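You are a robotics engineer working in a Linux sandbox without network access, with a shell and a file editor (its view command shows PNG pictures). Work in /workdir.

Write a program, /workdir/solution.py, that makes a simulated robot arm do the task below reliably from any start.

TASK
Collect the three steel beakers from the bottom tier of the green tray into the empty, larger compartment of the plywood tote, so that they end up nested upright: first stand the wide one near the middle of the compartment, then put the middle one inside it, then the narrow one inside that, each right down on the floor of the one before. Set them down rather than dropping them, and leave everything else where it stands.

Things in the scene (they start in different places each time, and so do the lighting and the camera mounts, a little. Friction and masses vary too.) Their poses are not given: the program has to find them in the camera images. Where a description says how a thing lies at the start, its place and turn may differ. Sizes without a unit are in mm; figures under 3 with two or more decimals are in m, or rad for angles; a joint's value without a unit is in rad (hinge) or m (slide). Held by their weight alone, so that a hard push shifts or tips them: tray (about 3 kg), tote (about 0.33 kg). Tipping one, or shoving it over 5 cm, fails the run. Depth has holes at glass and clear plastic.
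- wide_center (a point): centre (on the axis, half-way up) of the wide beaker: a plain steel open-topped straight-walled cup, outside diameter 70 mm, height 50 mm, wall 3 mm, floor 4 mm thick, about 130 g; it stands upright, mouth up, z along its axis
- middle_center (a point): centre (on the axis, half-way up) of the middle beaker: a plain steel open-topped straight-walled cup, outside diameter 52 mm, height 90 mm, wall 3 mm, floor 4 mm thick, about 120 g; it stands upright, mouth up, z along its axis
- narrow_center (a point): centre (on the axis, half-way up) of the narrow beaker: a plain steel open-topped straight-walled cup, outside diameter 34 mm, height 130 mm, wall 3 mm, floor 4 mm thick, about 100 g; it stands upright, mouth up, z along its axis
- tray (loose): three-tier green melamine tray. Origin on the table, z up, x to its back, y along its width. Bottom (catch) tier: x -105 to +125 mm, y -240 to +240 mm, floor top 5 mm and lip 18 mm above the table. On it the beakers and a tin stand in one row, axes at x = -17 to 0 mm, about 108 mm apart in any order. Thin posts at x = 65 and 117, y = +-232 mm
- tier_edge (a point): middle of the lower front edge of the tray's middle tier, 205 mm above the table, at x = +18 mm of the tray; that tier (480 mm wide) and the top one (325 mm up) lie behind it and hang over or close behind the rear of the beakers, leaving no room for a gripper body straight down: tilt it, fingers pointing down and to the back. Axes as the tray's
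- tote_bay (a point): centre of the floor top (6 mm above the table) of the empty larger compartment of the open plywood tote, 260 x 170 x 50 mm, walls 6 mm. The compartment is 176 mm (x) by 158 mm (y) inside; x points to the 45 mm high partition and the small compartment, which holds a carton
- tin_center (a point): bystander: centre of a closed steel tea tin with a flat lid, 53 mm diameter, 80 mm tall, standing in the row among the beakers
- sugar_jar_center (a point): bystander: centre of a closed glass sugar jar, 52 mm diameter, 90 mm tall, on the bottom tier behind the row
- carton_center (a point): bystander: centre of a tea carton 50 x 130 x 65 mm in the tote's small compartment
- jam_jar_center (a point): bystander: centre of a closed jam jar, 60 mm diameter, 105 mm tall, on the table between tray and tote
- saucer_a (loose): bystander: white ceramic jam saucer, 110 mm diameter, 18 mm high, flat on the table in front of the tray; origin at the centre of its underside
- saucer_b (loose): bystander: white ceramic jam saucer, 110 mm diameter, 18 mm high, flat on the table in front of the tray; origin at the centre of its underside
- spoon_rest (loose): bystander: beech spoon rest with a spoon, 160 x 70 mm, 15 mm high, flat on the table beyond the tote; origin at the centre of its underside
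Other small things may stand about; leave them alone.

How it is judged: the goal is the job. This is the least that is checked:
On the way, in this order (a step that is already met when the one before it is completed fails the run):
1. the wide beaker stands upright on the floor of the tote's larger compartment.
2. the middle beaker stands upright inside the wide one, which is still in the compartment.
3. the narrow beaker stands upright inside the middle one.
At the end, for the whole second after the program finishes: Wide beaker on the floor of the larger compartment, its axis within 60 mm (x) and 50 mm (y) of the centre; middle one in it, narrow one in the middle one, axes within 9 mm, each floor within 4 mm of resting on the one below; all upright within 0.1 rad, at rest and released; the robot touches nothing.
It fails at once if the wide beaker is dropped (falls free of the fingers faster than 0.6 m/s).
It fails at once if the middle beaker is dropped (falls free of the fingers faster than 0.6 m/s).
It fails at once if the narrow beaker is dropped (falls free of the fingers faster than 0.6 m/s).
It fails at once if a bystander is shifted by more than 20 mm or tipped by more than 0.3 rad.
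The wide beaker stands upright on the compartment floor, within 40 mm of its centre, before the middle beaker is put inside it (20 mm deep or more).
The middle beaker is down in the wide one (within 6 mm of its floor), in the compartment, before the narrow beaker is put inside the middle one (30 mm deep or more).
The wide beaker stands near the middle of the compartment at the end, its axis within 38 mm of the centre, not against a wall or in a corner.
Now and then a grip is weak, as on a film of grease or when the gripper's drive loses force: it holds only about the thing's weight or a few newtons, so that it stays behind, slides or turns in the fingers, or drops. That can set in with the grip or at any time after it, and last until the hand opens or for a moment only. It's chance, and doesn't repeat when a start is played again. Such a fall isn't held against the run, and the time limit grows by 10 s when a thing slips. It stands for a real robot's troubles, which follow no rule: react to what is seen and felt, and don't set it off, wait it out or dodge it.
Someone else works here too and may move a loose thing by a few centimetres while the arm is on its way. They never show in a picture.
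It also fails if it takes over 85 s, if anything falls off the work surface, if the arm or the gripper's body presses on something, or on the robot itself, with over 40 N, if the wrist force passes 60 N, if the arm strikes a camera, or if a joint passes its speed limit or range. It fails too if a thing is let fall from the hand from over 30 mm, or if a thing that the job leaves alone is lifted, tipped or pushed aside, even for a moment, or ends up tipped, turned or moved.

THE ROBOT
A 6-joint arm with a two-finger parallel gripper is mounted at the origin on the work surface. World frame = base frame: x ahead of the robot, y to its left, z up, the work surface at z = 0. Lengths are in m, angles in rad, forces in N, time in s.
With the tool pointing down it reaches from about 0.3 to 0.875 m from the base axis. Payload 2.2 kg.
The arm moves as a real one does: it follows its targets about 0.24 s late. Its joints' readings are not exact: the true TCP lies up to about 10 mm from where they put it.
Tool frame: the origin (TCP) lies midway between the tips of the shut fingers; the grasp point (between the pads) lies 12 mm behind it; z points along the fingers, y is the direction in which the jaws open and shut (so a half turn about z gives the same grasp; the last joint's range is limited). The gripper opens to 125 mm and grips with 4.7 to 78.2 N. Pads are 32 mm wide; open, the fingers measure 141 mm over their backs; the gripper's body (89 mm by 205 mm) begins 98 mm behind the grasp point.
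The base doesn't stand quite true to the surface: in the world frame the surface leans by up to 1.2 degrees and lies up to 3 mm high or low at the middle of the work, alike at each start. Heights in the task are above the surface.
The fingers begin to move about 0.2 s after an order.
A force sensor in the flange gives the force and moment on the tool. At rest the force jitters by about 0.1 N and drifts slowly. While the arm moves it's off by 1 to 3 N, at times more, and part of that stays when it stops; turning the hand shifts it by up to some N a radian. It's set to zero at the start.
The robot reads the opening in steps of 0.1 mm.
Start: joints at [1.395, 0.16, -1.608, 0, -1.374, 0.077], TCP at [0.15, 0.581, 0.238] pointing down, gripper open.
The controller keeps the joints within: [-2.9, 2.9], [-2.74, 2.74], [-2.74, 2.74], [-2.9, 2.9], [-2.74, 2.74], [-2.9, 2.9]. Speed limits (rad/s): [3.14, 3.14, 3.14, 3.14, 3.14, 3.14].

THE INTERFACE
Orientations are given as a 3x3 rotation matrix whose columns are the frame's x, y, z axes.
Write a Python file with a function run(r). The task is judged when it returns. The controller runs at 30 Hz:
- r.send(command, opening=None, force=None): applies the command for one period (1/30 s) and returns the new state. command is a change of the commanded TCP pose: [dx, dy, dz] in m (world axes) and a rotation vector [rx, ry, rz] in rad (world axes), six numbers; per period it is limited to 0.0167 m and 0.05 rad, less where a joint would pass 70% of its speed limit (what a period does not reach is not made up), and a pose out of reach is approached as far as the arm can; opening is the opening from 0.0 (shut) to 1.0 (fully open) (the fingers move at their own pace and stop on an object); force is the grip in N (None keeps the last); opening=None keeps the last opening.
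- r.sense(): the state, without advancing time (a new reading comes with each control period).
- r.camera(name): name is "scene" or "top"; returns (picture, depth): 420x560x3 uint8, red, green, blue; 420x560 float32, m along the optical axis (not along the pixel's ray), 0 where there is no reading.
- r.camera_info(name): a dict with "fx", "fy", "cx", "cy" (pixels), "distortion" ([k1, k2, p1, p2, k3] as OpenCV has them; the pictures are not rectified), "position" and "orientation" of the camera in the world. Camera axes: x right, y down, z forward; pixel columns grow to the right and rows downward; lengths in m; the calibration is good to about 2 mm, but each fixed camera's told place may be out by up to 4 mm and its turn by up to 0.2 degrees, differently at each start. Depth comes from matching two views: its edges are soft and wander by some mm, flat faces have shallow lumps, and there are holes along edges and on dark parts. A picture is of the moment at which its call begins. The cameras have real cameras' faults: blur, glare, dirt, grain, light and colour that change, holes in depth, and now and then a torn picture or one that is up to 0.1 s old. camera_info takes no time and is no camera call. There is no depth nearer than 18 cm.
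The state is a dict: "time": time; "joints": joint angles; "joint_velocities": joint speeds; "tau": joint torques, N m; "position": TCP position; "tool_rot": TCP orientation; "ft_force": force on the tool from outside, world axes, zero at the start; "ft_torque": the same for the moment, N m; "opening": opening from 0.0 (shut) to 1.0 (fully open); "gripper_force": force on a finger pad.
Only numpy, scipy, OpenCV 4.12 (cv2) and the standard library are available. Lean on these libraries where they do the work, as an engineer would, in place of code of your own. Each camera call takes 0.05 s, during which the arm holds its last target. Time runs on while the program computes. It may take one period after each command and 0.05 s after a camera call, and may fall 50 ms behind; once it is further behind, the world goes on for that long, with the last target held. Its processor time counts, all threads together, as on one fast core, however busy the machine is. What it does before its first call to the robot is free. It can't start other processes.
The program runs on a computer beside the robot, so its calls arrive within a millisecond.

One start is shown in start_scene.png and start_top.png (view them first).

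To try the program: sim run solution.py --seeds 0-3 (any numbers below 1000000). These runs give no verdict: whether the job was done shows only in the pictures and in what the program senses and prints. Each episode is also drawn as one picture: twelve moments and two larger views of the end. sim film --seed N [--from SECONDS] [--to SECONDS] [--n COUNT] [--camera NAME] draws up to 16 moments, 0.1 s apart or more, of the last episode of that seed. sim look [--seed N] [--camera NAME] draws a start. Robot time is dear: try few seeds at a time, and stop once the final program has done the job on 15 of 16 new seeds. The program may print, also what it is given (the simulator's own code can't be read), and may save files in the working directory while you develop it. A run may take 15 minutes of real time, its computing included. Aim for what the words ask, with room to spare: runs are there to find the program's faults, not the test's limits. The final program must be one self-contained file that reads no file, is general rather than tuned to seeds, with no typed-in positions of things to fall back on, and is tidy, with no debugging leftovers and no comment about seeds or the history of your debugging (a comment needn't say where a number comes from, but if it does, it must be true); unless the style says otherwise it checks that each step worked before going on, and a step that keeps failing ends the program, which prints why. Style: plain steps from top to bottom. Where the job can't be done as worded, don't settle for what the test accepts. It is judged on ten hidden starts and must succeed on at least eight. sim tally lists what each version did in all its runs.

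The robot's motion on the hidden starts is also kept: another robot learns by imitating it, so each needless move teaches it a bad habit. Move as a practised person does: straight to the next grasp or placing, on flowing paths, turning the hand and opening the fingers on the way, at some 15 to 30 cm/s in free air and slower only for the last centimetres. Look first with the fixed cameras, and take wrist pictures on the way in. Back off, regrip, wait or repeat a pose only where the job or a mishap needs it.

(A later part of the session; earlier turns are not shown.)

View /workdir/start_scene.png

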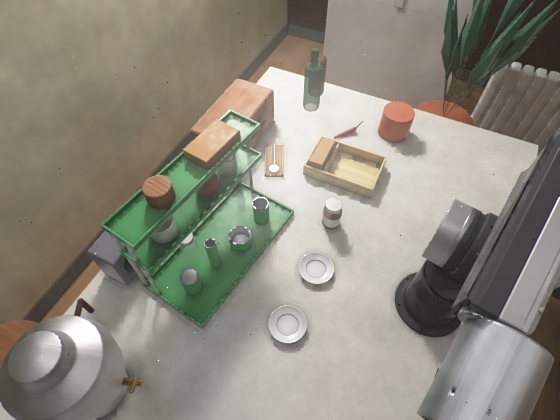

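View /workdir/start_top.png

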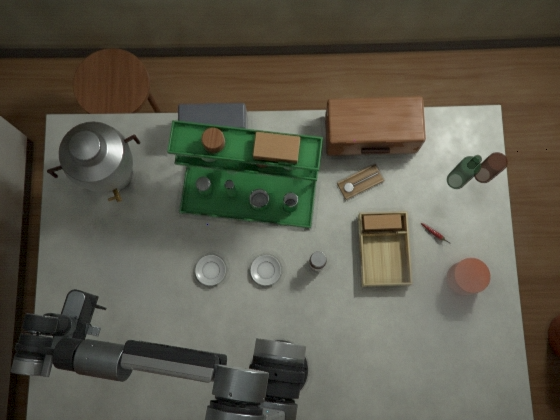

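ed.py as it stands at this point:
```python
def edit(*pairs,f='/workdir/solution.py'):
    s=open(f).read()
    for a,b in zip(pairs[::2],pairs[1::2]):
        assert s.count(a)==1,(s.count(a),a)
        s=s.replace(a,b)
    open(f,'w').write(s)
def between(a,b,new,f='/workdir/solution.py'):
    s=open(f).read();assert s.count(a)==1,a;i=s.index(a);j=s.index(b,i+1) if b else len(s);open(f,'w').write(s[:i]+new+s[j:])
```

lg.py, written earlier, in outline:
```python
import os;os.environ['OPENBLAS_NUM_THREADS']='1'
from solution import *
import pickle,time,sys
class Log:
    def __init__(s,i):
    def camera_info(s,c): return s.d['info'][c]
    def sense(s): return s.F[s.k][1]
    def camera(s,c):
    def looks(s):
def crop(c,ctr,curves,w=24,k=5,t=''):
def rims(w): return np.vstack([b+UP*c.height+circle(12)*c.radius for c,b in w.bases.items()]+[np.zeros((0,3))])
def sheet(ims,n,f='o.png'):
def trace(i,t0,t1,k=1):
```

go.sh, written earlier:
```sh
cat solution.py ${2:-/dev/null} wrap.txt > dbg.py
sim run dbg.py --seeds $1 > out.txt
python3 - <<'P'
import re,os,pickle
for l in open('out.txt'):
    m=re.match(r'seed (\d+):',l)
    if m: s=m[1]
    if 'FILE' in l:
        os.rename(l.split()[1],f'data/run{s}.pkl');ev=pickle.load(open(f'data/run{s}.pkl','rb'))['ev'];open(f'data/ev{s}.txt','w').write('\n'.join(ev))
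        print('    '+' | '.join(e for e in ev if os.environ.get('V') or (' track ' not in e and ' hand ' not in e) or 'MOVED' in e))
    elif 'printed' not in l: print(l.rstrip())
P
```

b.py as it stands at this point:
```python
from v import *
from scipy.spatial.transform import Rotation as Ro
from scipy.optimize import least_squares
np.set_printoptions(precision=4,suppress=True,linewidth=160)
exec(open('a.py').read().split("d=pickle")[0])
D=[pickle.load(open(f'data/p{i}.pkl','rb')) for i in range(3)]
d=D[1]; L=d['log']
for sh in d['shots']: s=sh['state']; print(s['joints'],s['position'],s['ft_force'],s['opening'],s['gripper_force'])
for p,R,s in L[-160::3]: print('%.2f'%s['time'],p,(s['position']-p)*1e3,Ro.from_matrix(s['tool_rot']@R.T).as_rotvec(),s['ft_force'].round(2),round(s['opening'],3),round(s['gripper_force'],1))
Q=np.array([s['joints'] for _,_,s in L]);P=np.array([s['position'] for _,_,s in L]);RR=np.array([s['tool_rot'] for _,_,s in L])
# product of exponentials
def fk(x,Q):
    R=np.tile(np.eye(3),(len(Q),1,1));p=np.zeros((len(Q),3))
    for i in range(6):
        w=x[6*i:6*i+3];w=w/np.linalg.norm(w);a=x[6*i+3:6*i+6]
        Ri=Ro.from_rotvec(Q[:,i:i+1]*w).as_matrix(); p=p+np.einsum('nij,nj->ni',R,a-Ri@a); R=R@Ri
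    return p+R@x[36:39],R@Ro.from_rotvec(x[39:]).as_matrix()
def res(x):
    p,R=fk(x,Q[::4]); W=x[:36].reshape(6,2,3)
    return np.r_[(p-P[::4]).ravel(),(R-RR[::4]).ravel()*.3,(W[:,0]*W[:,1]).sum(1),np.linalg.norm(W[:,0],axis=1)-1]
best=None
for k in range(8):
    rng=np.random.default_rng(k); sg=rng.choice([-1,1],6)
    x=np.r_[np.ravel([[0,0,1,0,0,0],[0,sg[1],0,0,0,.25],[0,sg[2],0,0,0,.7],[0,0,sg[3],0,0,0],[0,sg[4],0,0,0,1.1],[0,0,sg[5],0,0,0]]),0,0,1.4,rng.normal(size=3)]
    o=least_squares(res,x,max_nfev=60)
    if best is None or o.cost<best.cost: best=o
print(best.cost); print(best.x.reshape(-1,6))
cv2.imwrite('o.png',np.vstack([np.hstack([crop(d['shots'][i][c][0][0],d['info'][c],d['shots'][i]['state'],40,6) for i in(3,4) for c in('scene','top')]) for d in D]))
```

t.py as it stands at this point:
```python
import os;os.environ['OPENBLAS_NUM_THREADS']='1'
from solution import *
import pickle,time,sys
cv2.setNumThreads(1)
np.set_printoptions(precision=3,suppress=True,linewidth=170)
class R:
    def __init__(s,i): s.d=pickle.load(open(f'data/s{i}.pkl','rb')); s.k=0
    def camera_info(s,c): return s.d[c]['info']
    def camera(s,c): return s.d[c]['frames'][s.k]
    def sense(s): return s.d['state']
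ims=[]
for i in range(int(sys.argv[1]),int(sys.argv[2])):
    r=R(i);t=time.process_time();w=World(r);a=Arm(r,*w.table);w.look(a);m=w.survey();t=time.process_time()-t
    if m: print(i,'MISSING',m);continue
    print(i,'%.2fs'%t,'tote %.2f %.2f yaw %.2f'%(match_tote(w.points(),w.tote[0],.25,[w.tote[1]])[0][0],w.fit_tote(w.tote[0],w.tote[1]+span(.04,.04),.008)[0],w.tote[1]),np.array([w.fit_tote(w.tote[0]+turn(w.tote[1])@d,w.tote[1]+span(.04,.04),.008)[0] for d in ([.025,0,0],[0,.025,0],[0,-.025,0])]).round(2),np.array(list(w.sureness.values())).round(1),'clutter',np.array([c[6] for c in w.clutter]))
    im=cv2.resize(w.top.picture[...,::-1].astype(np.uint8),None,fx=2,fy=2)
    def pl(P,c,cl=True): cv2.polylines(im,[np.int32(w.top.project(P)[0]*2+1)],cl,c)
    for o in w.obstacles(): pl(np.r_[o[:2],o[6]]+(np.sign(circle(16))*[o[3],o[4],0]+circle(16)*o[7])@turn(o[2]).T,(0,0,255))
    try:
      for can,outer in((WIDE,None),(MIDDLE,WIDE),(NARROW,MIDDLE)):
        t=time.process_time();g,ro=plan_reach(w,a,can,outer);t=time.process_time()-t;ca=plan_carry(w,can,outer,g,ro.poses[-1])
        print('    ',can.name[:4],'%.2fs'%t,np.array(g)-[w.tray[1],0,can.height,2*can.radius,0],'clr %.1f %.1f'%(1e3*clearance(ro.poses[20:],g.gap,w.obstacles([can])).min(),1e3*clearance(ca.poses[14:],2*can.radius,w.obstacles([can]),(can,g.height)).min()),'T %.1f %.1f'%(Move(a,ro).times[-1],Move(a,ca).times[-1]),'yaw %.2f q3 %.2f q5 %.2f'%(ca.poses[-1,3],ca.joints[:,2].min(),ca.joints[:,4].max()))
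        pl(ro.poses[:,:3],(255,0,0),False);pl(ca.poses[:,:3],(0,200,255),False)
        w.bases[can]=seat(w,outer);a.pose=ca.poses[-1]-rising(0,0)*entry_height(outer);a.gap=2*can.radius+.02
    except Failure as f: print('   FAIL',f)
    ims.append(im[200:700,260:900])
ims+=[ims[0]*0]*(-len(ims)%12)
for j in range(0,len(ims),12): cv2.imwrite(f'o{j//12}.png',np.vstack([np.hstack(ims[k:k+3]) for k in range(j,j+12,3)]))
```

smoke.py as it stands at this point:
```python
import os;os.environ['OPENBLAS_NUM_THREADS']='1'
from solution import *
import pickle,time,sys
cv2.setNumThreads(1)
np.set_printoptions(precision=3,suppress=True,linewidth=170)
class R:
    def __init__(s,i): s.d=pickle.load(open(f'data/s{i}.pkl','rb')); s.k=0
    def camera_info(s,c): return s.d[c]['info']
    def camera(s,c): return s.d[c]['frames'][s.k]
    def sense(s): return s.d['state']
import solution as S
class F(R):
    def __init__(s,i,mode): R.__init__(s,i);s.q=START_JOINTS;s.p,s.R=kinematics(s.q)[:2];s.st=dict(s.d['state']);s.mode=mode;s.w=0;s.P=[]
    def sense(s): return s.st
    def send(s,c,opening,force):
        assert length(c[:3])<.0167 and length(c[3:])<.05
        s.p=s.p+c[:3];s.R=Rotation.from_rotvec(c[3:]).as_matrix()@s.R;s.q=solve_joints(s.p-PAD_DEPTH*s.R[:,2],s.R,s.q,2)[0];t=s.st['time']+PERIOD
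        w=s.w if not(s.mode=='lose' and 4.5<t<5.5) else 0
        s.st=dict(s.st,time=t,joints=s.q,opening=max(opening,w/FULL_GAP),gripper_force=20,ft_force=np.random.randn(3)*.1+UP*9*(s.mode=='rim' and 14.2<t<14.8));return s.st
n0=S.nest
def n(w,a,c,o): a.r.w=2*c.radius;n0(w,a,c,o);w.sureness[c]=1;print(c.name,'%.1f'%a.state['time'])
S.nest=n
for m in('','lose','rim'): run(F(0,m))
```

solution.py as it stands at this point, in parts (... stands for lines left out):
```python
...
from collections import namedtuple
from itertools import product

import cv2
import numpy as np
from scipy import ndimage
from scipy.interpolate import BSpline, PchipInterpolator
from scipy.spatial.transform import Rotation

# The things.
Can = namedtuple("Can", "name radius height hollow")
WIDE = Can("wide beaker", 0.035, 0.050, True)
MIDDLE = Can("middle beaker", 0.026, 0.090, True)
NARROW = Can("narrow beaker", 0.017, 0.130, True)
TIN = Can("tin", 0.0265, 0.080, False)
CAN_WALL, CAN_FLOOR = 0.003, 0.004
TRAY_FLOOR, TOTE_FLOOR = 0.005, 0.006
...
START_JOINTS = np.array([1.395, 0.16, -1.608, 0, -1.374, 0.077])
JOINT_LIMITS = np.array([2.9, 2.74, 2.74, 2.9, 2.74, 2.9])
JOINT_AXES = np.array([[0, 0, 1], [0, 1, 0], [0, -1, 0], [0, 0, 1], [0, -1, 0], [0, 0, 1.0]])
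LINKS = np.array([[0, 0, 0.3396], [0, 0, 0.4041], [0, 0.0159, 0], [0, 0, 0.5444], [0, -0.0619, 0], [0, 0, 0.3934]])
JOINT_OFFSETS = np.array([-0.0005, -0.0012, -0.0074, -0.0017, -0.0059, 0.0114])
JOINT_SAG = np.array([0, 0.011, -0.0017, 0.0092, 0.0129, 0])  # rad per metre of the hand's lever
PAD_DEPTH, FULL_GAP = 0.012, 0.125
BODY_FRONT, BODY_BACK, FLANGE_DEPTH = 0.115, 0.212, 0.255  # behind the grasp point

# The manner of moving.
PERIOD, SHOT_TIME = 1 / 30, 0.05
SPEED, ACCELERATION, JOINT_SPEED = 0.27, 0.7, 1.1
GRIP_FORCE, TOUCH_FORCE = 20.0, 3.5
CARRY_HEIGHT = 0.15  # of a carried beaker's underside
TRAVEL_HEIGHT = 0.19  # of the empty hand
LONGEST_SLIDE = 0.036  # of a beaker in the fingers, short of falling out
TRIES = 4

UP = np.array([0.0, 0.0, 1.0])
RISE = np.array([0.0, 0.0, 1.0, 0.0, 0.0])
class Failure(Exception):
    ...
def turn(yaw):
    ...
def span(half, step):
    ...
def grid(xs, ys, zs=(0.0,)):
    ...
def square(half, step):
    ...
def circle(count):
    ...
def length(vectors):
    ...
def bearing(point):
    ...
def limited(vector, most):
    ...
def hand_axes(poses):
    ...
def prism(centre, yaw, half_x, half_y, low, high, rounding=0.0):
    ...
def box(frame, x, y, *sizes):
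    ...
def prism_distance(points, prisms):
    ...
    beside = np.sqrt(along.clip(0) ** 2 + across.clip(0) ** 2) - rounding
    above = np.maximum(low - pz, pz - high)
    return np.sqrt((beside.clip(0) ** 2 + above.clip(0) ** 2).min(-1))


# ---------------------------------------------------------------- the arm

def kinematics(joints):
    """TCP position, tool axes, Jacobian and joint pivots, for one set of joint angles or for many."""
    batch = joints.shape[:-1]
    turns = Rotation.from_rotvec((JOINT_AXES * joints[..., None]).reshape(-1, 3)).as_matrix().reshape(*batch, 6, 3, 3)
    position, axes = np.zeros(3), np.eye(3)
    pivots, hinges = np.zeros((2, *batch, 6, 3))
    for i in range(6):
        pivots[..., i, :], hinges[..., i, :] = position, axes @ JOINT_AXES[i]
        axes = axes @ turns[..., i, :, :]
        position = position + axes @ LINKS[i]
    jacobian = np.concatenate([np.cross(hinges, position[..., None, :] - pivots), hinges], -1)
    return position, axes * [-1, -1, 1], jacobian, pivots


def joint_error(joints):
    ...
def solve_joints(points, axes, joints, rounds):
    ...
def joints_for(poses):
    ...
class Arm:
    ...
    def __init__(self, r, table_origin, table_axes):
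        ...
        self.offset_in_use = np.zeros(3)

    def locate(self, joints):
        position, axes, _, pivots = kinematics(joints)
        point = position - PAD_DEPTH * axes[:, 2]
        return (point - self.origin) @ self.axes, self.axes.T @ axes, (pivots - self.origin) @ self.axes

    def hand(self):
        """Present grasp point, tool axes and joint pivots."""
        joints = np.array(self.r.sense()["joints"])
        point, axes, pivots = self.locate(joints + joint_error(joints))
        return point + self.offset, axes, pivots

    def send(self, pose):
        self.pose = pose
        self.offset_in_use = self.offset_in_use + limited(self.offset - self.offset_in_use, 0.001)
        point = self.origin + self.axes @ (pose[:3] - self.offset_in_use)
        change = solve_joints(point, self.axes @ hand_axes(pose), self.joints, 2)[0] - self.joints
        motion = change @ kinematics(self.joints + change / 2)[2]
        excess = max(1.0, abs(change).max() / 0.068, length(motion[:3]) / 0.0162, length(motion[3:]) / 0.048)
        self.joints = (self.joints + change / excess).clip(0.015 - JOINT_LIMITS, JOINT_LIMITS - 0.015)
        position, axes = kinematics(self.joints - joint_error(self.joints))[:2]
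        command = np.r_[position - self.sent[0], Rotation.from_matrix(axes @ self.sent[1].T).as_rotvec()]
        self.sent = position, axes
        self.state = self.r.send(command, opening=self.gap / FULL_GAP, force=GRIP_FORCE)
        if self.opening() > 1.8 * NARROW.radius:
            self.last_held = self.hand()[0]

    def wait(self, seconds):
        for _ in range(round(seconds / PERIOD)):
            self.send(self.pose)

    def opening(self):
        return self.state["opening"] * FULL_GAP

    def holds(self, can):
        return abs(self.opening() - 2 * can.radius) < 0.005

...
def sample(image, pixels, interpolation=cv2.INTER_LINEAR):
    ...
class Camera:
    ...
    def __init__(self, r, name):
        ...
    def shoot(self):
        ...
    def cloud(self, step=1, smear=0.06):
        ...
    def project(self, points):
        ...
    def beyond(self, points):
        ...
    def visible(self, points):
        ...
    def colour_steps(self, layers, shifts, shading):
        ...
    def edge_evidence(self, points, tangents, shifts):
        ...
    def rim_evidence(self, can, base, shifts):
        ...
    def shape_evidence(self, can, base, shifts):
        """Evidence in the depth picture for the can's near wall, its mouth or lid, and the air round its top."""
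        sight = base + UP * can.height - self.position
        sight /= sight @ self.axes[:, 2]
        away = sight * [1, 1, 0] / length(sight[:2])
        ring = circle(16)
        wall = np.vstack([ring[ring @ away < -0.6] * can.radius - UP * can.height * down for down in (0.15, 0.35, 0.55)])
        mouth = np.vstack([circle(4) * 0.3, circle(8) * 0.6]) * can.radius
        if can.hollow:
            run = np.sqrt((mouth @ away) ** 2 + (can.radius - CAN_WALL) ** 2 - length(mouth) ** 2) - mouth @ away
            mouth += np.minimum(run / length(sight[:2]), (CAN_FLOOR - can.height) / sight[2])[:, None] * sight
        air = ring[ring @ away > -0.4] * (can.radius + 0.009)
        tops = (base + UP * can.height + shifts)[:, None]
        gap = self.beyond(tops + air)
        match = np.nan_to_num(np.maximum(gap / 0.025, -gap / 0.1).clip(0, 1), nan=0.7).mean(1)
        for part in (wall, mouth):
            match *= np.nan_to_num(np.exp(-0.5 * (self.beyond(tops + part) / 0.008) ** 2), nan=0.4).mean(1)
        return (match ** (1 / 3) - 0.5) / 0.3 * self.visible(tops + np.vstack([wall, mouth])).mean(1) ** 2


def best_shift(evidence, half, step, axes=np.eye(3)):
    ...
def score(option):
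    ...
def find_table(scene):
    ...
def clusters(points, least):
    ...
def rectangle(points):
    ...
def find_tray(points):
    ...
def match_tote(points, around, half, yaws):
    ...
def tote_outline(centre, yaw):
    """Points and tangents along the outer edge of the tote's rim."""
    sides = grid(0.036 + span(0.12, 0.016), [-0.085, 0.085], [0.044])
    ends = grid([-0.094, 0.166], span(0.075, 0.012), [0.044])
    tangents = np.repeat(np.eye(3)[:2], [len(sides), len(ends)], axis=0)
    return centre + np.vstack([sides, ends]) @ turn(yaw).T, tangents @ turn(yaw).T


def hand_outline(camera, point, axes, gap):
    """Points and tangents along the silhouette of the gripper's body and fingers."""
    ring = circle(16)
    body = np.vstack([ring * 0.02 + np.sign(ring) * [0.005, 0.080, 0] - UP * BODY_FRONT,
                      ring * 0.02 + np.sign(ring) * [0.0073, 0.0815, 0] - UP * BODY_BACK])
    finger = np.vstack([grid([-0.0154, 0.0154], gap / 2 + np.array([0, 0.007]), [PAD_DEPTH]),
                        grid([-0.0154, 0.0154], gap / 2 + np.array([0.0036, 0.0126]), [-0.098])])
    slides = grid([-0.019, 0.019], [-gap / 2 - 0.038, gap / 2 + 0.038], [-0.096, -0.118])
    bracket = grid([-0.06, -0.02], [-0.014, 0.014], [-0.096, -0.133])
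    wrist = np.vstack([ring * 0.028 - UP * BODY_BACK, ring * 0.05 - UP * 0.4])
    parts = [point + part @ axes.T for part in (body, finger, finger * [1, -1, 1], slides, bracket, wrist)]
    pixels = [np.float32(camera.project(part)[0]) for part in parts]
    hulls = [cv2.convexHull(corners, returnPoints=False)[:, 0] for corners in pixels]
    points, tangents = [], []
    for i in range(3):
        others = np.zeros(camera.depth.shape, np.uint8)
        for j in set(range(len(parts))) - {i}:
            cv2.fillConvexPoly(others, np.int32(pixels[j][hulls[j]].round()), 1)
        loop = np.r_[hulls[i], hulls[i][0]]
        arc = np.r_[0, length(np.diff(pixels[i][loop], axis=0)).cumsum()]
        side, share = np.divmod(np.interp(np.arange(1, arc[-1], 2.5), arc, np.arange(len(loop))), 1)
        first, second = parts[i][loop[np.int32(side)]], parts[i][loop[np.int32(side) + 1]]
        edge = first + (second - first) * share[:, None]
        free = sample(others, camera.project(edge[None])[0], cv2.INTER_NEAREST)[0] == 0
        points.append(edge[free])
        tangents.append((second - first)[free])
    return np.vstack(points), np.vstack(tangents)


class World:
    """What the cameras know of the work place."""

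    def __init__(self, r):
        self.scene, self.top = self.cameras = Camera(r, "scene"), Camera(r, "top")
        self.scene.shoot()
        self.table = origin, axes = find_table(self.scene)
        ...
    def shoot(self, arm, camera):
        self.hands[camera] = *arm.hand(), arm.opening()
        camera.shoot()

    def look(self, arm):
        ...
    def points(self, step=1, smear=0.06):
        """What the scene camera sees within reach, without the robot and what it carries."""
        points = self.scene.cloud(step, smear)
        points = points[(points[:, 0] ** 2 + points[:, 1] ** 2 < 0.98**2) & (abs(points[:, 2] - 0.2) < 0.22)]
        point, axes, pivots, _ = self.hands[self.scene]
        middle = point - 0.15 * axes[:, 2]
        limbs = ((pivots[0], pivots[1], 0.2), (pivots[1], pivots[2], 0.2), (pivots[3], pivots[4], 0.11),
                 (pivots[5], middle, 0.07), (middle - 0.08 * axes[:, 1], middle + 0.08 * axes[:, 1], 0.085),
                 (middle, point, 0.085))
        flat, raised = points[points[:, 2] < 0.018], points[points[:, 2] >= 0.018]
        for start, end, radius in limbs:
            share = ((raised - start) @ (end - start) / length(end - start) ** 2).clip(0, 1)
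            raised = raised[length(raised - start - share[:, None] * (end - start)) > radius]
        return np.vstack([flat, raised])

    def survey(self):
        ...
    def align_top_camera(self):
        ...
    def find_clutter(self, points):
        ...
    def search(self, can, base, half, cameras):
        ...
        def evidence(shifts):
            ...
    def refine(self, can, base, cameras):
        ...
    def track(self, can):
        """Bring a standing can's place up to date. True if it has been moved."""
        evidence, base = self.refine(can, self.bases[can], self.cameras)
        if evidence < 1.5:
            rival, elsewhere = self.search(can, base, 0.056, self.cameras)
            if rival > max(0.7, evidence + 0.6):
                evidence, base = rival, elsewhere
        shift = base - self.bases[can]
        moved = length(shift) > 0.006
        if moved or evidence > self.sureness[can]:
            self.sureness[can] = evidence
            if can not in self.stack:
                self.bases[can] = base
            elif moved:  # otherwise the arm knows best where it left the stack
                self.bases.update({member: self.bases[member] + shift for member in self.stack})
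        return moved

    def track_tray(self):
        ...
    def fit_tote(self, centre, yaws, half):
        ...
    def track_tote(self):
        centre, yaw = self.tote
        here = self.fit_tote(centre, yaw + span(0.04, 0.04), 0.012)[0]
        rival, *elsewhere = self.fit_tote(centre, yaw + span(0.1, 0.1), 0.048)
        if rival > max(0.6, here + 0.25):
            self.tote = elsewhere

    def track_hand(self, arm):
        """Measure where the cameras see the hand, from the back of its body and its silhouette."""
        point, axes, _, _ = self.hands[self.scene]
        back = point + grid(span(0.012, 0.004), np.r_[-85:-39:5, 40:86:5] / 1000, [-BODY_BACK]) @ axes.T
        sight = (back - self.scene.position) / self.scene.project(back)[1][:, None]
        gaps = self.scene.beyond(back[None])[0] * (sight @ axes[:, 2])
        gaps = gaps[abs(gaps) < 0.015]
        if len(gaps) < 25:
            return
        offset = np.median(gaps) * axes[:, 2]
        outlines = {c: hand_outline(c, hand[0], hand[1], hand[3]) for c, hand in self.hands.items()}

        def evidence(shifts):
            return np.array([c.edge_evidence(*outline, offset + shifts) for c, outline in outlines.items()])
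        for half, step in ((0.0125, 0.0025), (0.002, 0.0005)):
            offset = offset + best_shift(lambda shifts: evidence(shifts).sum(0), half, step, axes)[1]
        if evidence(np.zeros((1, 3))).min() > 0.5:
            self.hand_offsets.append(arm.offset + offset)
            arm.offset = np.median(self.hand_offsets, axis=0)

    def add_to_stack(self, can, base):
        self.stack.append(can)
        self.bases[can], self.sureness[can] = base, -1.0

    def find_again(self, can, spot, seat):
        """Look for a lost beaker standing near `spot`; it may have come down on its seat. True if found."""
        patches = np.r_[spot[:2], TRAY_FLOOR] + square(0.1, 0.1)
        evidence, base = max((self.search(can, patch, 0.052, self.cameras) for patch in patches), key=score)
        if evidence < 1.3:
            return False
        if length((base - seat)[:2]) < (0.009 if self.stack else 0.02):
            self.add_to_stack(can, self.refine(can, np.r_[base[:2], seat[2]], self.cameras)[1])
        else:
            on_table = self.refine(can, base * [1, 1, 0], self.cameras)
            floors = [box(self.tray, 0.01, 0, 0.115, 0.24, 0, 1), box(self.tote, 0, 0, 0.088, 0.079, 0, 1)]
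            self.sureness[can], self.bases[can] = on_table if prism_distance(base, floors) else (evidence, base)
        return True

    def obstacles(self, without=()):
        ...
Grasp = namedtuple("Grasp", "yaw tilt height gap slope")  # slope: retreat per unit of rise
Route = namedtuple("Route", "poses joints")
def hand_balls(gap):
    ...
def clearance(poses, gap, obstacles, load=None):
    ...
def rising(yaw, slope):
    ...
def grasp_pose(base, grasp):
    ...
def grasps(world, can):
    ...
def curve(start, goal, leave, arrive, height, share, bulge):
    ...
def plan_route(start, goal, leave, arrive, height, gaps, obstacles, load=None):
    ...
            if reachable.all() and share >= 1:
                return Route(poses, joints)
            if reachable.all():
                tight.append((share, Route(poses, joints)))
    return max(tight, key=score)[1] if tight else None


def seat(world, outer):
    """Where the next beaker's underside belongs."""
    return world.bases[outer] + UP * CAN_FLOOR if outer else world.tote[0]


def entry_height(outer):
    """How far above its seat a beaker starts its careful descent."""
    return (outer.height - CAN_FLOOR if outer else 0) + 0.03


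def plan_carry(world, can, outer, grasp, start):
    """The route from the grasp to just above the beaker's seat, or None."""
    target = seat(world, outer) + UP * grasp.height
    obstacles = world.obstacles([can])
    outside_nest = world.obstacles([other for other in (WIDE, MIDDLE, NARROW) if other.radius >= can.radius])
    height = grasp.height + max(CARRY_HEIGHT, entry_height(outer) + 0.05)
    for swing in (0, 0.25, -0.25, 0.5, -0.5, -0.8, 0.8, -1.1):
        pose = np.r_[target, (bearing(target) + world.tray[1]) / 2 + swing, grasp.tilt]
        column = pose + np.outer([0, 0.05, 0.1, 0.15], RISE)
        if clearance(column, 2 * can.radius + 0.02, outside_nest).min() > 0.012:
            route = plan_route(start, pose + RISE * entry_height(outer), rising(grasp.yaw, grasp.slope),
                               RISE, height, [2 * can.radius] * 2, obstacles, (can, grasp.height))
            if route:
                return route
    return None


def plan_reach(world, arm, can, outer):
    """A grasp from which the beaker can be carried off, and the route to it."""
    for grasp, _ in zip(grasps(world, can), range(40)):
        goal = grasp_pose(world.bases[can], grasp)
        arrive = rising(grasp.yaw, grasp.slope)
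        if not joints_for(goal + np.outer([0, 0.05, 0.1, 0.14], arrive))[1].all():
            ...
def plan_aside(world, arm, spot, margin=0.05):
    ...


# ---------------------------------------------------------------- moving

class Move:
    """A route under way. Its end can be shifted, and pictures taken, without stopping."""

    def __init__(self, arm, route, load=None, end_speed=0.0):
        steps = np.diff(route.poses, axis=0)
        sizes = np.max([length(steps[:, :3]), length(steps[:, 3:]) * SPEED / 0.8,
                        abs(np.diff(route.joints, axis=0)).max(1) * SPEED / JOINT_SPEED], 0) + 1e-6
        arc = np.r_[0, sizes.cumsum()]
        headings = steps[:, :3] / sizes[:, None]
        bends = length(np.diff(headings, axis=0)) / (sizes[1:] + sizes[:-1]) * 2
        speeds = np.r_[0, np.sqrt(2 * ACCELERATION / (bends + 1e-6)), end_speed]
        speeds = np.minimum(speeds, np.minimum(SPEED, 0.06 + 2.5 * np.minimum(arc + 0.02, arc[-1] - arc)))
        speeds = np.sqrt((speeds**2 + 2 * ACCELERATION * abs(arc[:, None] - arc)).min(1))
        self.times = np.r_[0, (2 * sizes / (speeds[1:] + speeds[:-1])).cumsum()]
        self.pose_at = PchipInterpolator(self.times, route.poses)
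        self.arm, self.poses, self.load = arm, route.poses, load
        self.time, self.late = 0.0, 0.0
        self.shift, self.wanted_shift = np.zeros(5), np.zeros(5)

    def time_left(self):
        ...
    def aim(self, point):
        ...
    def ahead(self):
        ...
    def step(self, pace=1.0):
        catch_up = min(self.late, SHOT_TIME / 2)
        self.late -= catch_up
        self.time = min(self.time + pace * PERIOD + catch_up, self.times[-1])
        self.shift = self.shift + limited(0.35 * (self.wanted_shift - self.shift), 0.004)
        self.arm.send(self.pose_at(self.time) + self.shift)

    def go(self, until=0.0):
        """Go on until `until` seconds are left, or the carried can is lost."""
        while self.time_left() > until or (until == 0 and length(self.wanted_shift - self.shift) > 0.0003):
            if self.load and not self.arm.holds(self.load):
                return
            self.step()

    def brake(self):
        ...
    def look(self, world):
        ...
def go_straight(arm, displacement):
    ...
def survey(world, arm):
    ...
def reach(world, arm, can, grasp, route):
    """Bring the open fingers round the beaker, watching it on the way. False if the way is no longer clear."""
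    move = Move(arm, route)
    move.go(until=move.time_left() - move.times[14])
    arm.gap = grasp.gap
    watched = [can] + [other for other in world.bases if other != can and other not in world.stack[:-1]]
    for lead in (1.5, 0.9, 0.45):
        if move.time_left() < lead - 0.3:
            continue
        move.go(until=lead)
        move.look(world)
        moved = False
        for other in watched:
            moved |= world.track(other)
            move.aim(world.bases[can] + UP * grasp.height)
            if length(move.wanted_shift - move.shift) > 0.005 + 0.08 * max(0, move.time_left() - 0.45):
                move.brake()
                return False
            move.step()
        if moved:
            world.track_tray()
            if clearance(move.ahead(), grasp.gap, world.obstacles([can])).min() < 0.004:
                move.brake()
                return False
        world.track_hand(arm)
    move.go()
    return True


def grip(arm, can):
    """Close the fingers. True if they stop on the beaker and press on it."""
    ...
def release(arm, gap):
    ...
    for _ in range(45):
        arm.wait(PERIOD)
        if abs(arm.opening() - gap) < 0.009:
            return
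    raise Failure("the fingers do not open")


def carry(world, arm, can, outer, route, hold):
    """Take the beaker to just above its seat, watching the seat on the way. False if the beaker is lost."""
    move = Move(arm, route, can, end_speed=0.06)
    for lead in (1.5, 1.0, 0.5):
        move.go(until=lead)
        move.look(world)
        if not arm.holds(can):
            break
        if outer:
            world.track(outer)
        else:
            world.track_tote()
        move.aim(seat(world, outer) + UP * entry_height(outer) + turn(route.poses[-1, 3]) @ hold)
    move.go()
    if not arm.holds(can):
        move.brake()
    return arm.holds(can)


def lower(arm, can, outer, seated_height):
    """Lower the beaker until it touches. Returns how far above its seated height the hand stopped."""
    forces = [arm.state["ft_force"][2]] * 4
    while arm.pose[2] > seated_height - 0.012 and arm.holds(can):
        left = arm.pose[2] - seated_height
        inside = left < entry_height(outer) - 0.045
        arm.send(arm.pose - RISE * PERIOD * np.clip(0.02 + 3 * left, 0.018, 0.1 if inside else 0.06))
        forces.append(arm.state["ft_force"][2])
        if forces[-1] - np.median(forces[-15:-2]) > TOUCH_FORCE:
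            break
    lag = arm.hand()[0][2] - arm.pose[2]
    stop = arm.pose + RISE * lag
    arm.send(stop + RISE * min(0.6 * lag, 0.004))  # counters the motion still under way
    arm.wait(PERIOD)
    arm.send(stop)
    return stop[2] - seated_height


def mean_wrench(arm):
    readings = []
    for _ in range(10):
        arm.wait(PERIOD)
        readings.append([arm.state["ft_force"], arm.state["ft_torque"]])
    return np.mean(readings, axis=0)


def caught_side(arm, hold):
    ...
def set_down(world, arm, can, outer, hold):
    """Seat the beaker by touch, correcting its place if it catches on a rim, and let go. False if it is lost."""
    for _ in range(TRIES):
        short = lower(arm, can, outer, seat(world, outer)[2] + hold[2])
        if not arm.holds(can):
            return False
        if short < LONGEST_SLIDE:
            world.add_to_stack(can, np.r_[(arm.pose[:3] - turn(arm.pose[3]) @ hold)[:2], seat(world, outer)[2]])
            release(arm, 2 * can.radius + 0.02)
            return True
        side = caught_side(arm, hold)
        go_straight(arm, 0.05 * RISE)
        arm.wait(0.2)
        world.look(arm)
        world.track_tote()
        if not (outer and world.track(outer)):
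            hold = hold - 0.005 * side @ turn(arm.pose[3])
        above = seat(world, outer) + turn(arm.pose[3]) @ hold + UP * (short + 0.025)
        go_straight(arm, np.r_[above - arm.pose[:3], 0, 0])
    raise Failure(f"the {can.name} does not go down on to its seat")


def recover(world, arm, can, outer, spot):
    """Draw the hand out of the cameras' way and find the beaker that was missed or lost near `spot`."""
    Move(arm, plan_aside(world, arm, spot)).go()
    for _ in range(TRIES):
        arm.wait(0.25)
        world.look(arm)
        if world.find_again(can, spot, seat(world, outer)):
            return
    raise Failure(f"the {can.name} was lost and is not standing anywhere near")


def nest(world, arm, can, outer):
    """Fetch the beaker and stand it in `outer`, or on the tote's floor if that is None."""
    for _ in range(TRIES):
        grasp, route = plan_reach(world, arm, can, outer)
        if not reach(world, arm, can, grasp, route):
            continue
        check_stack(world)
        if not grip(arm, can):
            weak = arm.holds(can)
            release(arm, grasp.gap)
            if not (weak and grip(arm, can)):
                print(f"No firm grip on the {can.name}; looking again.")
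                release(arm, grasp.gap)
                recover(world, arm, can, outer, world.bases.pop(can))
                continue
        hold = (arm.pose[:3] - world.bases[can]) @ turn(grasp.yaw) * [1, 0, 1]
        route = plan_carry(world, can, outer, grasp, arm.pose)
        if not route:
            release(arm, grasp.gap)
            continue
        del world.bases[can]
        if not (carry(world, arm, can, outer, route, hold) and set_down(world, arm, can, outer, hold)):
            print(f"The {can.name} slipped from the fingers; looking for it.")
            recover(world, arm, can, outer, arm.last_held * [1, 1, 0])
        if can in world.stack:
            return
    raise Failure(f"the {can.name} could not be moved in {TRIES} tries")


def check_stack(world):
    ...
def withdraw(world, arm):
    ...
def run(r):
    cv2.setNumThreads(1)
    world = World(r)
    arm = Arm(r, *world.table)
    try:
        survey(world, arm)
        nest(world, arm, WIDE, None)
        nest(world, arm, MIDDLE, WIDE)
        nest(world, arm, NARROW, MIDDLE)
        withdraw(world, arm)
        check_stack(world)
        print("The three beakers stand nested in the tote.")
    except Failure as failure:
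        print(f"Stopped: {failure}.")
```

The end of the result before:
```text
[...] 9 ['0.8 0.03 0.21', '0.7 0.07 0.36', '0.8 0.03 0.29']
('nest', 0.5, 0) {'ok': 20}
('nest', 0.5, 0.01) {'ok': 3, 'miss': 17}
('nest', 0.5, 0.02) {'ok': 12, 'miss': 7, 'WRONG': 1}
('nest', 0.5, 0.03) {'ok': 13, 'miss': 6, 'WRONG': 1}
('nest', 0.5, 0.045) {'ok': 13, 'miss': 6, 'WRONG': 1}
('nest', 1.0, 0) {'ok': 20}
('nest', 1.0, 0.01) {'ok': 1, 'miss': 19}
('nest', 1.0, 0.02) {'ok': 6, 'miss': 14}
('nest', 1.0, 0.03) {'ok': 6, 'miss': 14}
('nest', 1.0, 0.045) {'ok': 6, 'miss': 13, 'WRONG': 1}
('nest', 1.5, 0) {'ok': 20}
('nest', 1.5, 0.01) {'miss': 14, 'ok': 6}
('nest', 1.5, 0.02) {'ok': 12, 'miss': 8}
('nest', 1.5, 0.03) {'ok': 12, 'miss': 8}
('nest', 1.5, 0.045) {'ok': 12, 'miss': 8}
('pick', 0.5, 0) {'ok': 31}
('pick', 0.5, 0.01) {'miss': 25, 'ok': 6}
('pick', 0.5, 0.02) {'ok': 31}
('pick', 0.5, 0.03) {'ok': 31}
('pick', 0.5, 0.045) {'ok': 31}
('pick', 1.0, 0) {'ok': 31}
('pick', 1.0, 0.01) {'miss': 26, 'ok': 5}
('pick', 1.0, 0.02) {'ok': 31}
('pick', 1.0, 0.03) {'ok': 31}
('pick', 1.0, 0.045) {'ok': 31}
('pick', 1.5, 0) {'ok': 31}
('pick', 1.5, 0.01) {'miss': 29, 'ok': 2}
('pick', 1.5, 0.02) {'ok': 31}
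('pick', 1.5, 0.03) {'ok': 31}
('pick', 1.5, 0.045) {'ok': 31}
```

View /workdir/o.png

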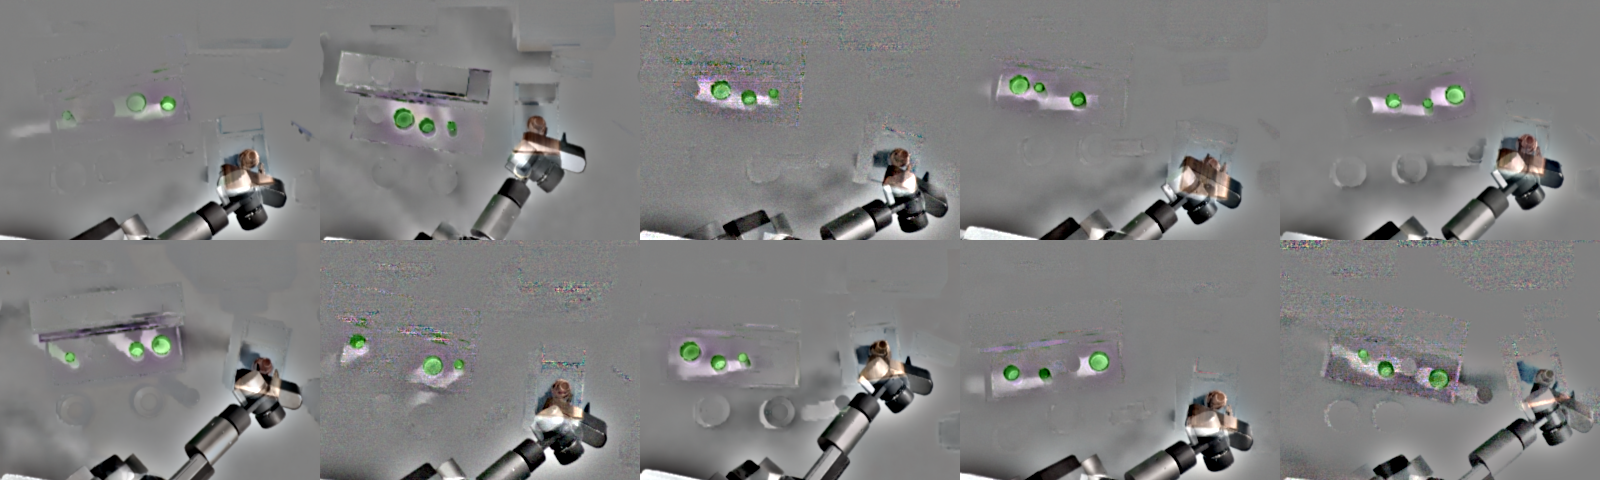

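```bash
cd /workdir; python3 - <<'E'
from ed import *
edit('''        if evidence < 1.5:
            rival, elsewhere = self.search(can, base, 0.056, self.cameras)
            if rival > max(0.7, evidence + 0.6):
                evidence, base = rival, elsewhere
''','''        if length(base - self.bases[can]) > 0.0035:
            evidence, base = self.refine(can, base, self.cameras)
        if evidence < 1.8:
            rival, elsewhere = self.search(can, base, 0.056, self.cameras)
            if rival > max(evidence, 0) + 0.2 + 8 * length(elsewhere - base) * min(1, 0.3 + max(evidence, 0)):
                evidence, base = rival, elsewhere
''','moved = length(shift) > 0.006','moved = length(shift) > (0.0075 if evidence > 1.5 else 0.012 if can in self.stack else 0.006) and evidence > 0.3')
# hand offset
edit('''        self.hand_offsets.append(arm.offset + offset)
            arm.offset = np.median(self.hand_offsets, axis=0)''','''        self.hand_offsets.append((arm.offset + offset, hand.velocity))
            arm.offset = likeliest_offset(self.hand_offsets)''',
'''        point, axes, _, _ = self.hands[self.scene]
''','''        hand = self.hands[self.scene]
        point, axes = hand.point, hand.axes
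''','{c: hand_outline(c, hand[0], hand[1], hand[3]) for c, hand in self.hands.items()}','{camera: hand_outline(camera, self.hands[camera]) for camera in self.cameras}',
'def hand_outline(camera, point, axes, gap):','def hand_outline(camera, hand):','''    ring = circle(16)
    body =''','''    ring, gap = circle(16), hand.gap
    body =''','[point + part @ axes.T for part','[hand.point + part @ hand.axes.T for part',
'point, axes, pivots, _ = self.hands','point, axes, pivots, *_ = self.hands','= *arm.hand(), arm.opening()','= arm.hand()',
'''class World:''','''def likeliest_offset(sightings):
    """Robust mean of (offset, velocity) sightings. A picture may be stale, so each counts less along the motion."""
    def errors(offset):
        terms = [offset / 0.008]
        for seen, velocity in sightings:
            spread = 0.0015**2 * np.eye(3) + 0.04**2 * np.outer(velocity, velocity)
            terms.append(np.linalg.solve(np.linalg.cholesky(spread), seen - offset))
        return np.concatenate(terms)
    return least_squares(errors, np.zeros(3), loss="soft_l1", x_scale=0.001, xtol=0.01).x


class World:''','from scipy.spatial','from scipy.optimize import least_squares\nfrom scipy.spatial',
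'''def kinematics(''','''Hand = namedtuple("Hand", "point axes pivots velocity gap")


def kinematics(''')
between('    def hand(self)','    def send','''    def hand(self):
        """The hand as it is now."""
        state = self.r.sense()
        point, axes, pivots = self.locate(state["joints"] + joint_error(state["joints"]))
        velocity = state["joint_velocities"] @ kinematics(state["joints"])[2][:, :3]
        return Hand(point + self.offset, axes, pivots, velocity, state["opening"] * FULL_GAP)

''')
edit('self.hand()[0]','self.hand().point',
'''    def opening(self)''','''    def halt(self):
        """Stop where the hand is, countering the motion that is still under way."""
        lag = np.r_[self.hand().point - self.pose[:3], 0, 0]
        stop = self.pose + lag * (abs(lag) > 0.003)
        self.send(stop + limited(0.6 * (stop - self.pose), 0.004))
        self.wait(PERIOD)
        self.send(stop)

    def load(self):
        """Upward force on the tool, and the moment about the jaws' axis that tips the fingers up."""
        return np.array([self.state["ft_force"][2], self.state["ft_torque"] @ self.state["tool_rot"][:, 1]])

    def opening(self)''',
'GRIP_FORCE, TOUCH_FORCE = 20.0, 3.5','GRIP_FORCE = 20.0\nTOUCH, BUMP = np.array([1.2, 0.12]), np.array([5.0, 0.4])  # rises in Arm.load()\nLOWERING_SPEED = 0.075',
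'end_speed=0.06','end_speed=LOWERING_SPEED','0.06 + 2.5 * np.minimum','0.075 + 2.2 * np.minimum')
between('def lower(','def mean_wrench','''def lower(arm, can, seated_height):
    """Lower the beaker until it touches; a touch well above its seat has to be felt twice.
    Returns how far above the seated height the hand stopped."""
    loads = [arm.load()] * 4
    touched_at = np.inf
    while arm.pose[2] > seated_height - 0.009 and arm.holds(can):
        speed = np.clip(0.012 + 3.5 * (arm.pose[2] - seated_height), 0.015, LOWERING_SPEED)
        arm.send(arm.pose - RISE * speed * PERIOD)
        rise = arm.load() - np.median(loads[-14:-1], axis=0)
        if (rise > TOUCH).all() or rise[0] > BUMP[0]:
            arm.halt()
            if min(arm.pose[2] - seated_height, touched_at - arm.pose[2]) < 0.007:
                break
            touched_at = arm.pose[2]
            arm.wait(0.2)
        else:
            loads.append(arm.load())
    return arm.pose[2] - seated_height


''')
between('def grip(','def carry','''def grip(world, arm, can):
    """Close the fingers, measuring the resting hand meanwhile. True if they stop on the beaker and press on it."""
    arm.gap = 0.0
    arm.wait(0.1)
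    world.look(arm)
    world.track_hand(arm)
    for _ in range(20):
        arm.wait(PERIOD)
        if arm.holds(can) and arm.state["gripper_force"] > 0.7 * GRIP_FORCE:
            return True
    return False


def release(arm, gap):
    """Open the fingers. Returns where the hand was as they began to move."""
    arm.gap, shut, place = gap, arm.opening(), arm.hand().point
    for _ in range(45):
        arm.wait(PERIOD)
        if arm.opening() < shut + 0.001:
            place = arm.hand().point
        if arm.opening() > gap - 0.007:
            return place
    raise Failure("the fingers do not open")


''')
edit('lower(arm, can, outer, seat','lower(arm, can, seat',
'''            world.add_to_stack(can, np.r_[(arm.pose[:3] - turn(arm.pose[3]) @ hold)[:2], seat(world, outer)[2]])
            release(arm, 2 * can.radius + 0.02)
''','''            base = release(arm, 2 * can.radius + 0.02) - turn(arm.pose[3]) @ hold
            world.add_to_stack(can, np.r_[base[:2], seat(world, outer)[2]])
''','if not grip(arm, can)','if not grip(world, arm, can)','weak and grip(arm, can)','weak and grip(world, arm, can)',
'hold = (arm.pose[:3] - world','hold = (arm.hand().point - world',
'for lead in (1.5, 0.9, 0.45):','for lead in (1.4, 0.9, 0.45) if world.hand_offsets else (1.9, 1.4, 0.9, 0.45):',
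'''        world.track_hand(arm)
    move.go()
    return True
''','''        world.track_hand(arm)
    move.go()
    if move.bumped:
        print(f"The hand touched something on its way to the {can.name}; looking again.")
        recover(world, arm, can, world.bases.pop(can))
    return not move.bumped
''','''        self.arm.send(self.pose_at(self.time) + self.shift)
''','''        self.arm.send(self.pose_at(self.time) + self.shift)
        self.loads.append(self.arm.load())
        if self.time > 0.7 and (self.loads[-1] - np.median(self.loads[-9:], axis=0) > BUMP).all():
            self.bumped = True
            self.arm.halt()
''','''        catch_up = min(self.late''','''        if self.bumped:
            return
        catch_up = min(self.late''','''        self.time, self.late = 0.0, 0.0
''','''        self.time, self.late = 0.0, 0.0
        self.loads, self.bumped = [], False
''','if self.load and not self.arm.holds(self.load):','if self.bumped or (self.carried and not self.arm.holds(self.carried)):',
'route, load=None, end_speed','route, carried=None, end_speed','self.load = arm, route.poses, load','self.carried = arm, route.poses, carried',
'or the carried can is lost','the hand comes down on something, or the carried can is lost',
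'def recover(world, arm, can, outer, spot)','def recover(world, arm, can, spot)','recover(world, arm, can, outer, world','recover(world, arm, can, world','recover(world, arm, can, outer, arm','recover(world, arm, can, arm',
'find_again(can, spot, seat(world, outer))','find_again(can, spot)','def find_again(self, can, spot, seat):','def find_again(self, can, spot):',
'''        if length((base - seat)[:2])''','''        seat = self.seat()
        if length((base - seat)[:2])''',
'''    def add_to_stack''','''    def seat(self):
        """Where the next beaker's underside belongs."""
        return self.bases[self.stack[-1]] + UP * CAN_FLOOR if self.stack else self.tote[0]

    def entry_height(self):
        """How far above its seat the next beaker starts its careful descent."""
        return (self.stack[-1].height - CAN_FLOOR if self.stack else 0) + 0.03

    def track_seat(self):
        """Bring the seat's place up to date. True if it has been moved."""
        if not self.stack:
            return self.track_tote()
        moved = self.track(self.stack[-1])
        if moved:
            self.track_tote()
        return moved

    def add_to_stack''','''        if rival > max(0.6, here + 0.25):
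            self.tote = elsewhere
''','''        moved = rival > max(0.6, here + 0.25)
        if moved:
            self.tote = elsewhere
        return moved
''','''        if outer:
            world.track(outer)
        else:
            world.track_tote()
''','''        world.track_seat()
''','''        world.track_tote()
        if not (outer and world.track(outer)):''','''        if not world.track_seat():''')
between('def seat(world','def plan_carry','')
s=open('solution.py').read()
for a,b in (('seat(world, outer)','world.seat()'),('entry_height(outer)','world.entry_height()'),('can, outer','can'),('WIDE, None)','WIDE)'),('MIDDLE, WIDE)','MIDDLE)'),('NARROW, MIDDLE)','NARROW)'),("in `outer`, or on the tote's floor if that is None.","in the one before it, or on the tote's floor if it is the first.")): s=s.replace(a,b)
open('solution.py','w').write(s)
edit('s.hand_offsets[-1]*1e3 if len(s.hand_offsets)>p else None','s.hand_offsets[-1][0]*1e3 if len(s.hand_offsets)>p else None,">",a.offset*1e3',f='wrap.txt')
edit('plan_reach(w,a,can,outer)','plan_reach(w,a,can)','plan_carry(w,can,outer,','plan_carry(w,can,','w.bases[can]=seat(w,outer);a.pose=ca.poses[-1]-rising(0,0)*entry_height(outer)','a.pose=ca.poses[-1]-RISE*w.entry_height();w.add_to_stack(can,w.seat())',f='t.py')
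edit('def n(w,a,c,o)','def n(w,a,c)','n0(w,a,c,o)','n0(w,a,c)','14.2<t<14.8','13.3<t<14.2',f='smoke.py')
E
python3 c.py 0 9 | tail -30; python3 smoke.py
```

```text
('nest', 0.5, 0) {'ok': 20}
('nest', 0.5, 0.01) {'ok': 6, 'miss': 14}
('nest', 0.5, 0.02) {'ok': 15, 'miss': 3, 'WRONG': 2}
('nest', 0.5, 0.03) {'ok': 18, 'miss': 1, 'WRONG': 1}
('nest', 0.5, 0.045) {'ok': 17, 'miss': 2, 'WRONG': 1}
('nest', 1.0, 0) {'ok': 20}
('nest', 1.0, 0.01) {'ok': 3, 'miss': 17}
('nest', 1.0, 0.02) {'ok': 16, 'miss': 2, 'WRONG': 2}
('nest', 1.0, 0.03) {'ok': 20}
('nest', 1.0, 0.045) {'ok': 18, 'WRONG': 2}
('nest', 1.5, 0) {'ok': 20}
('nest', 1.5, 0.01) {'ok': 7, 'miss': 13}
('nest', 1.5, 0.02) {'ok': 19, 'miss': 1}
('nest', 1.5, 0.03) {'ok': 18, 'WRONG': 1, 'miss': 1}
('nest', 1.5, 0.045) {'ok': 19, 'miss': 1}
('pick', 0.5, 0) {'ok': 31}
('pick', 0.5, 0.01) {'ok': 31}
('pick', 0.5, 0.02) {'ok': 31}
('pick', 0.5, 0.03) {'ok': 31}
('pick', 0.5, 0.045) {'ok': 31}
('pick', 1.0, 0) {'ok': 31}
('pick', 1.0, 0.01) {'ok': 31}
('pick', 1.0, 0.02) {'ok': 26, 'WRONG': 5}
('pick', 1.0, 0.03) {'ok': 31}
('pick', 1.0, 0.045) {'ok': 31}
('pick', 1.5, 0) {'ok': 31}
('pick', 1.5, 0.01) {'ok': 31}
('pick', 1.5, 0.02) {'ok': 26, 'WRONG': 5}
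('pick', 1.5, 0.03) {'ok': 31}
('pick', 1.5, 0.045) {'ok': 31}
wide beaker 7.4
middle beaker 14.0
narrow beaker 23.1
The three beakers stand nested in the tote.
The wide beaker slipped from the fingers; looking for it.
wide beaker 12.0
middle beaker 18.6
narrow beaker 27.7
The three beakers stand nested in the tote.
wide beaker 7.4
middle beaker 13.5
narrow beaker 22.5
The three beakers stand nested in the tote.
```

```bash
cd /workdir; python3 - <<'E'
from ed import *
edit('''> 0.0035:
            evidence, base = self.refine(can, base, self.cameras)''','''> 0.0035:
            evidence, base = self.search(can, base, 0.016, self.cameras)''')
between('def carry(','def lower','''def carry(world, arm, can, grasp, hold):
    """Take the beaker to just above its seat, watching the seat on the way. False if the beaker is lost."""
    for _ in range(TRIES):
        route = plan_carry(world, can, grasp, arm.pose)
        if not route:
            break
        move = Move(arm, route, can, end_speed=LOWERING_SPEED)
        for lead in (1.5, 1.0, 0.5):
            move.go(until=lead)
            if move.bumped or not arm.holds(can):
                break
            move.look(world)
            world.track_seat()
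            move.aim(world.seat() + UP * world.entry_height() + turn(route.poses[-1, 3]) @ hold)
        move.go()
        if not arm.holds(can):
            move.brake()
            return False
        if length((arm.pose[:3] - world.seat())[:2]) < 0.02:
            return True
        go_straight(arm, 0.04 * RISE)
    raise Failure(f"there is no clear way to carry the {can.name} to the tote")


''')
edit('''        route = plan_carry(world, can, grasp, arm.pose)
        if not route:
            release(arm, grasp.gap)
            continue
''','','carry(world, arm, can, route, hold) and','carry(world, arm, can, grasp, hold) and')
E
python3 c.py 0 9 | tail -30 | grep -E 'miss|WRONG'; python3 smoke.py | grep -v '[0-9]$'
python3 -c "
from lg import *
for i in range(10):
    L=Log(i);ev=L.d['ev'];S=L.d['states'];t=np.array([s['time'] for s in S]);T=lambda k:[float(e.split()[0]) for e in ev if k in e]
    W=np.array([[s['ft_force'][2],s['ft_torque']@s['tool_rot'][:,1]] for s in S]);m=[j for j in range(9,len(t)) if all(not -.5<t[j]-x<1 for x in T('LOWER')) and all(not -.3<t[j]-x<.7 for x in T('GRIP'))]
    print(max(((W[j]-np.median(W[j-8:j+1],0))/BUMP).min() for j in m).round(2),end=' ')"
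cat > injA.txt <<'E'

# fault injection: stale beliefs at the pick, and a wrong in-hand offset at the nest
_reach,_carry,_set=reach,carry,set_down; _done=set()
_plan=plan_reach
def plan_reach(w,a,can):
    if can not in _done:
        _done.add(can); w.bases[can]=w.bases[can]+turn(w.tray[1])@{WIDE:[-.03,.01,0],MIDDLE:[-.01,-.03,0],NARROW:[.01,.04,0]}[can]
        if can==WIDE: w.tote=(w.tote[0]+[.025,-.025,0],w.tote[1])
    return _plan(w,a,can)
_E={WIDE:[0,0,0],MIDDLE:[0,.0085,0],NARROW:[-.0095,0,0]}
def carry(w,a,can,g,h): return _carry(w,a,can,g,h+_E[can])
def set_down(w,a,can,h): return _set(w,a,can,h+_E[can])
E
sh go.sh 10-11 injA.txt; grep -h '\*' data/ev10.txt | cut -d' ' -f3- | tr '\n' '|'
```

```text
('nest', 0.5, 0.01) {'ok': 8, 'miss': 11, 'WRONG': 1}
('nest', 0.5, 0.02) {'ok': 17, 'miss': 2, 'WRONG': 1}
('nest', 0.5, 0.03) {'ok': 17, 'miss': 1, 'WRONG': 2}
('nest', 0.5, 0.045) {'ok': 17, 'miss': 2, 'WRONG': 1}
('nest', 1.0, 0.01) {'ok': 4, 'miss': 16}
('nest', 1.0, 0.03) {'ok': 16, 'WRONG': 2, 'miss': 2}
('nest', 1.0, 0.045) {'ok': 18, 'WRONG': 2}
('nest', 1.5, 0.01) {'ok': 9, 'miss': 11}
('nest', 1.5, 0.03) {'ok': 18, 'miss': 1, 'WRONG': 1}
('nest', 1.5, 0.045) {'ok': 17, 'miss': 2, 'WRONG': 1}
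('pick', 0.5, 0.045) {'ok': 29, 'miss': 2}
('pick', 1.0, 0.03) {'ok': 29, 'WRONG': 2}
('pick', 1.0, 0.045) {'ok': 30, 'WRONG': 1}
('pick', 1.5, 0.03) {'ok': 30, 'WRONG': 1}
The three beakers stand nested in the tote.
The wide beaker slipped from the fingers; looking for it.
The three beakers stand nested in the tote.
The three beakers stand nested in the tote.
0.23 0.32 0.23 0.39 0.25 0.29 0.27 0.49 0.23 0.33 seed 10: ran (2.38 s, 0.92 s of it while the program computed)
  peaks (forces smoothed over 0.04 s; joint_speed as a share of its limit): {'wrist_N': 0.12, 'joint_speed': 0.0}
    Stopped: there is no clear way to take the wide beaker.
    
seed 11: ran (2.38 s, 0.92 s of it while the program computed)
  peaks (forces smoothed over 0.04 s; joint_speed as a share of its limit): {'wrist_N': 0.12, 'joint_speed': 0.0}
    Stopped: there is no clear way to take the wide beaker.
    
2 run
```

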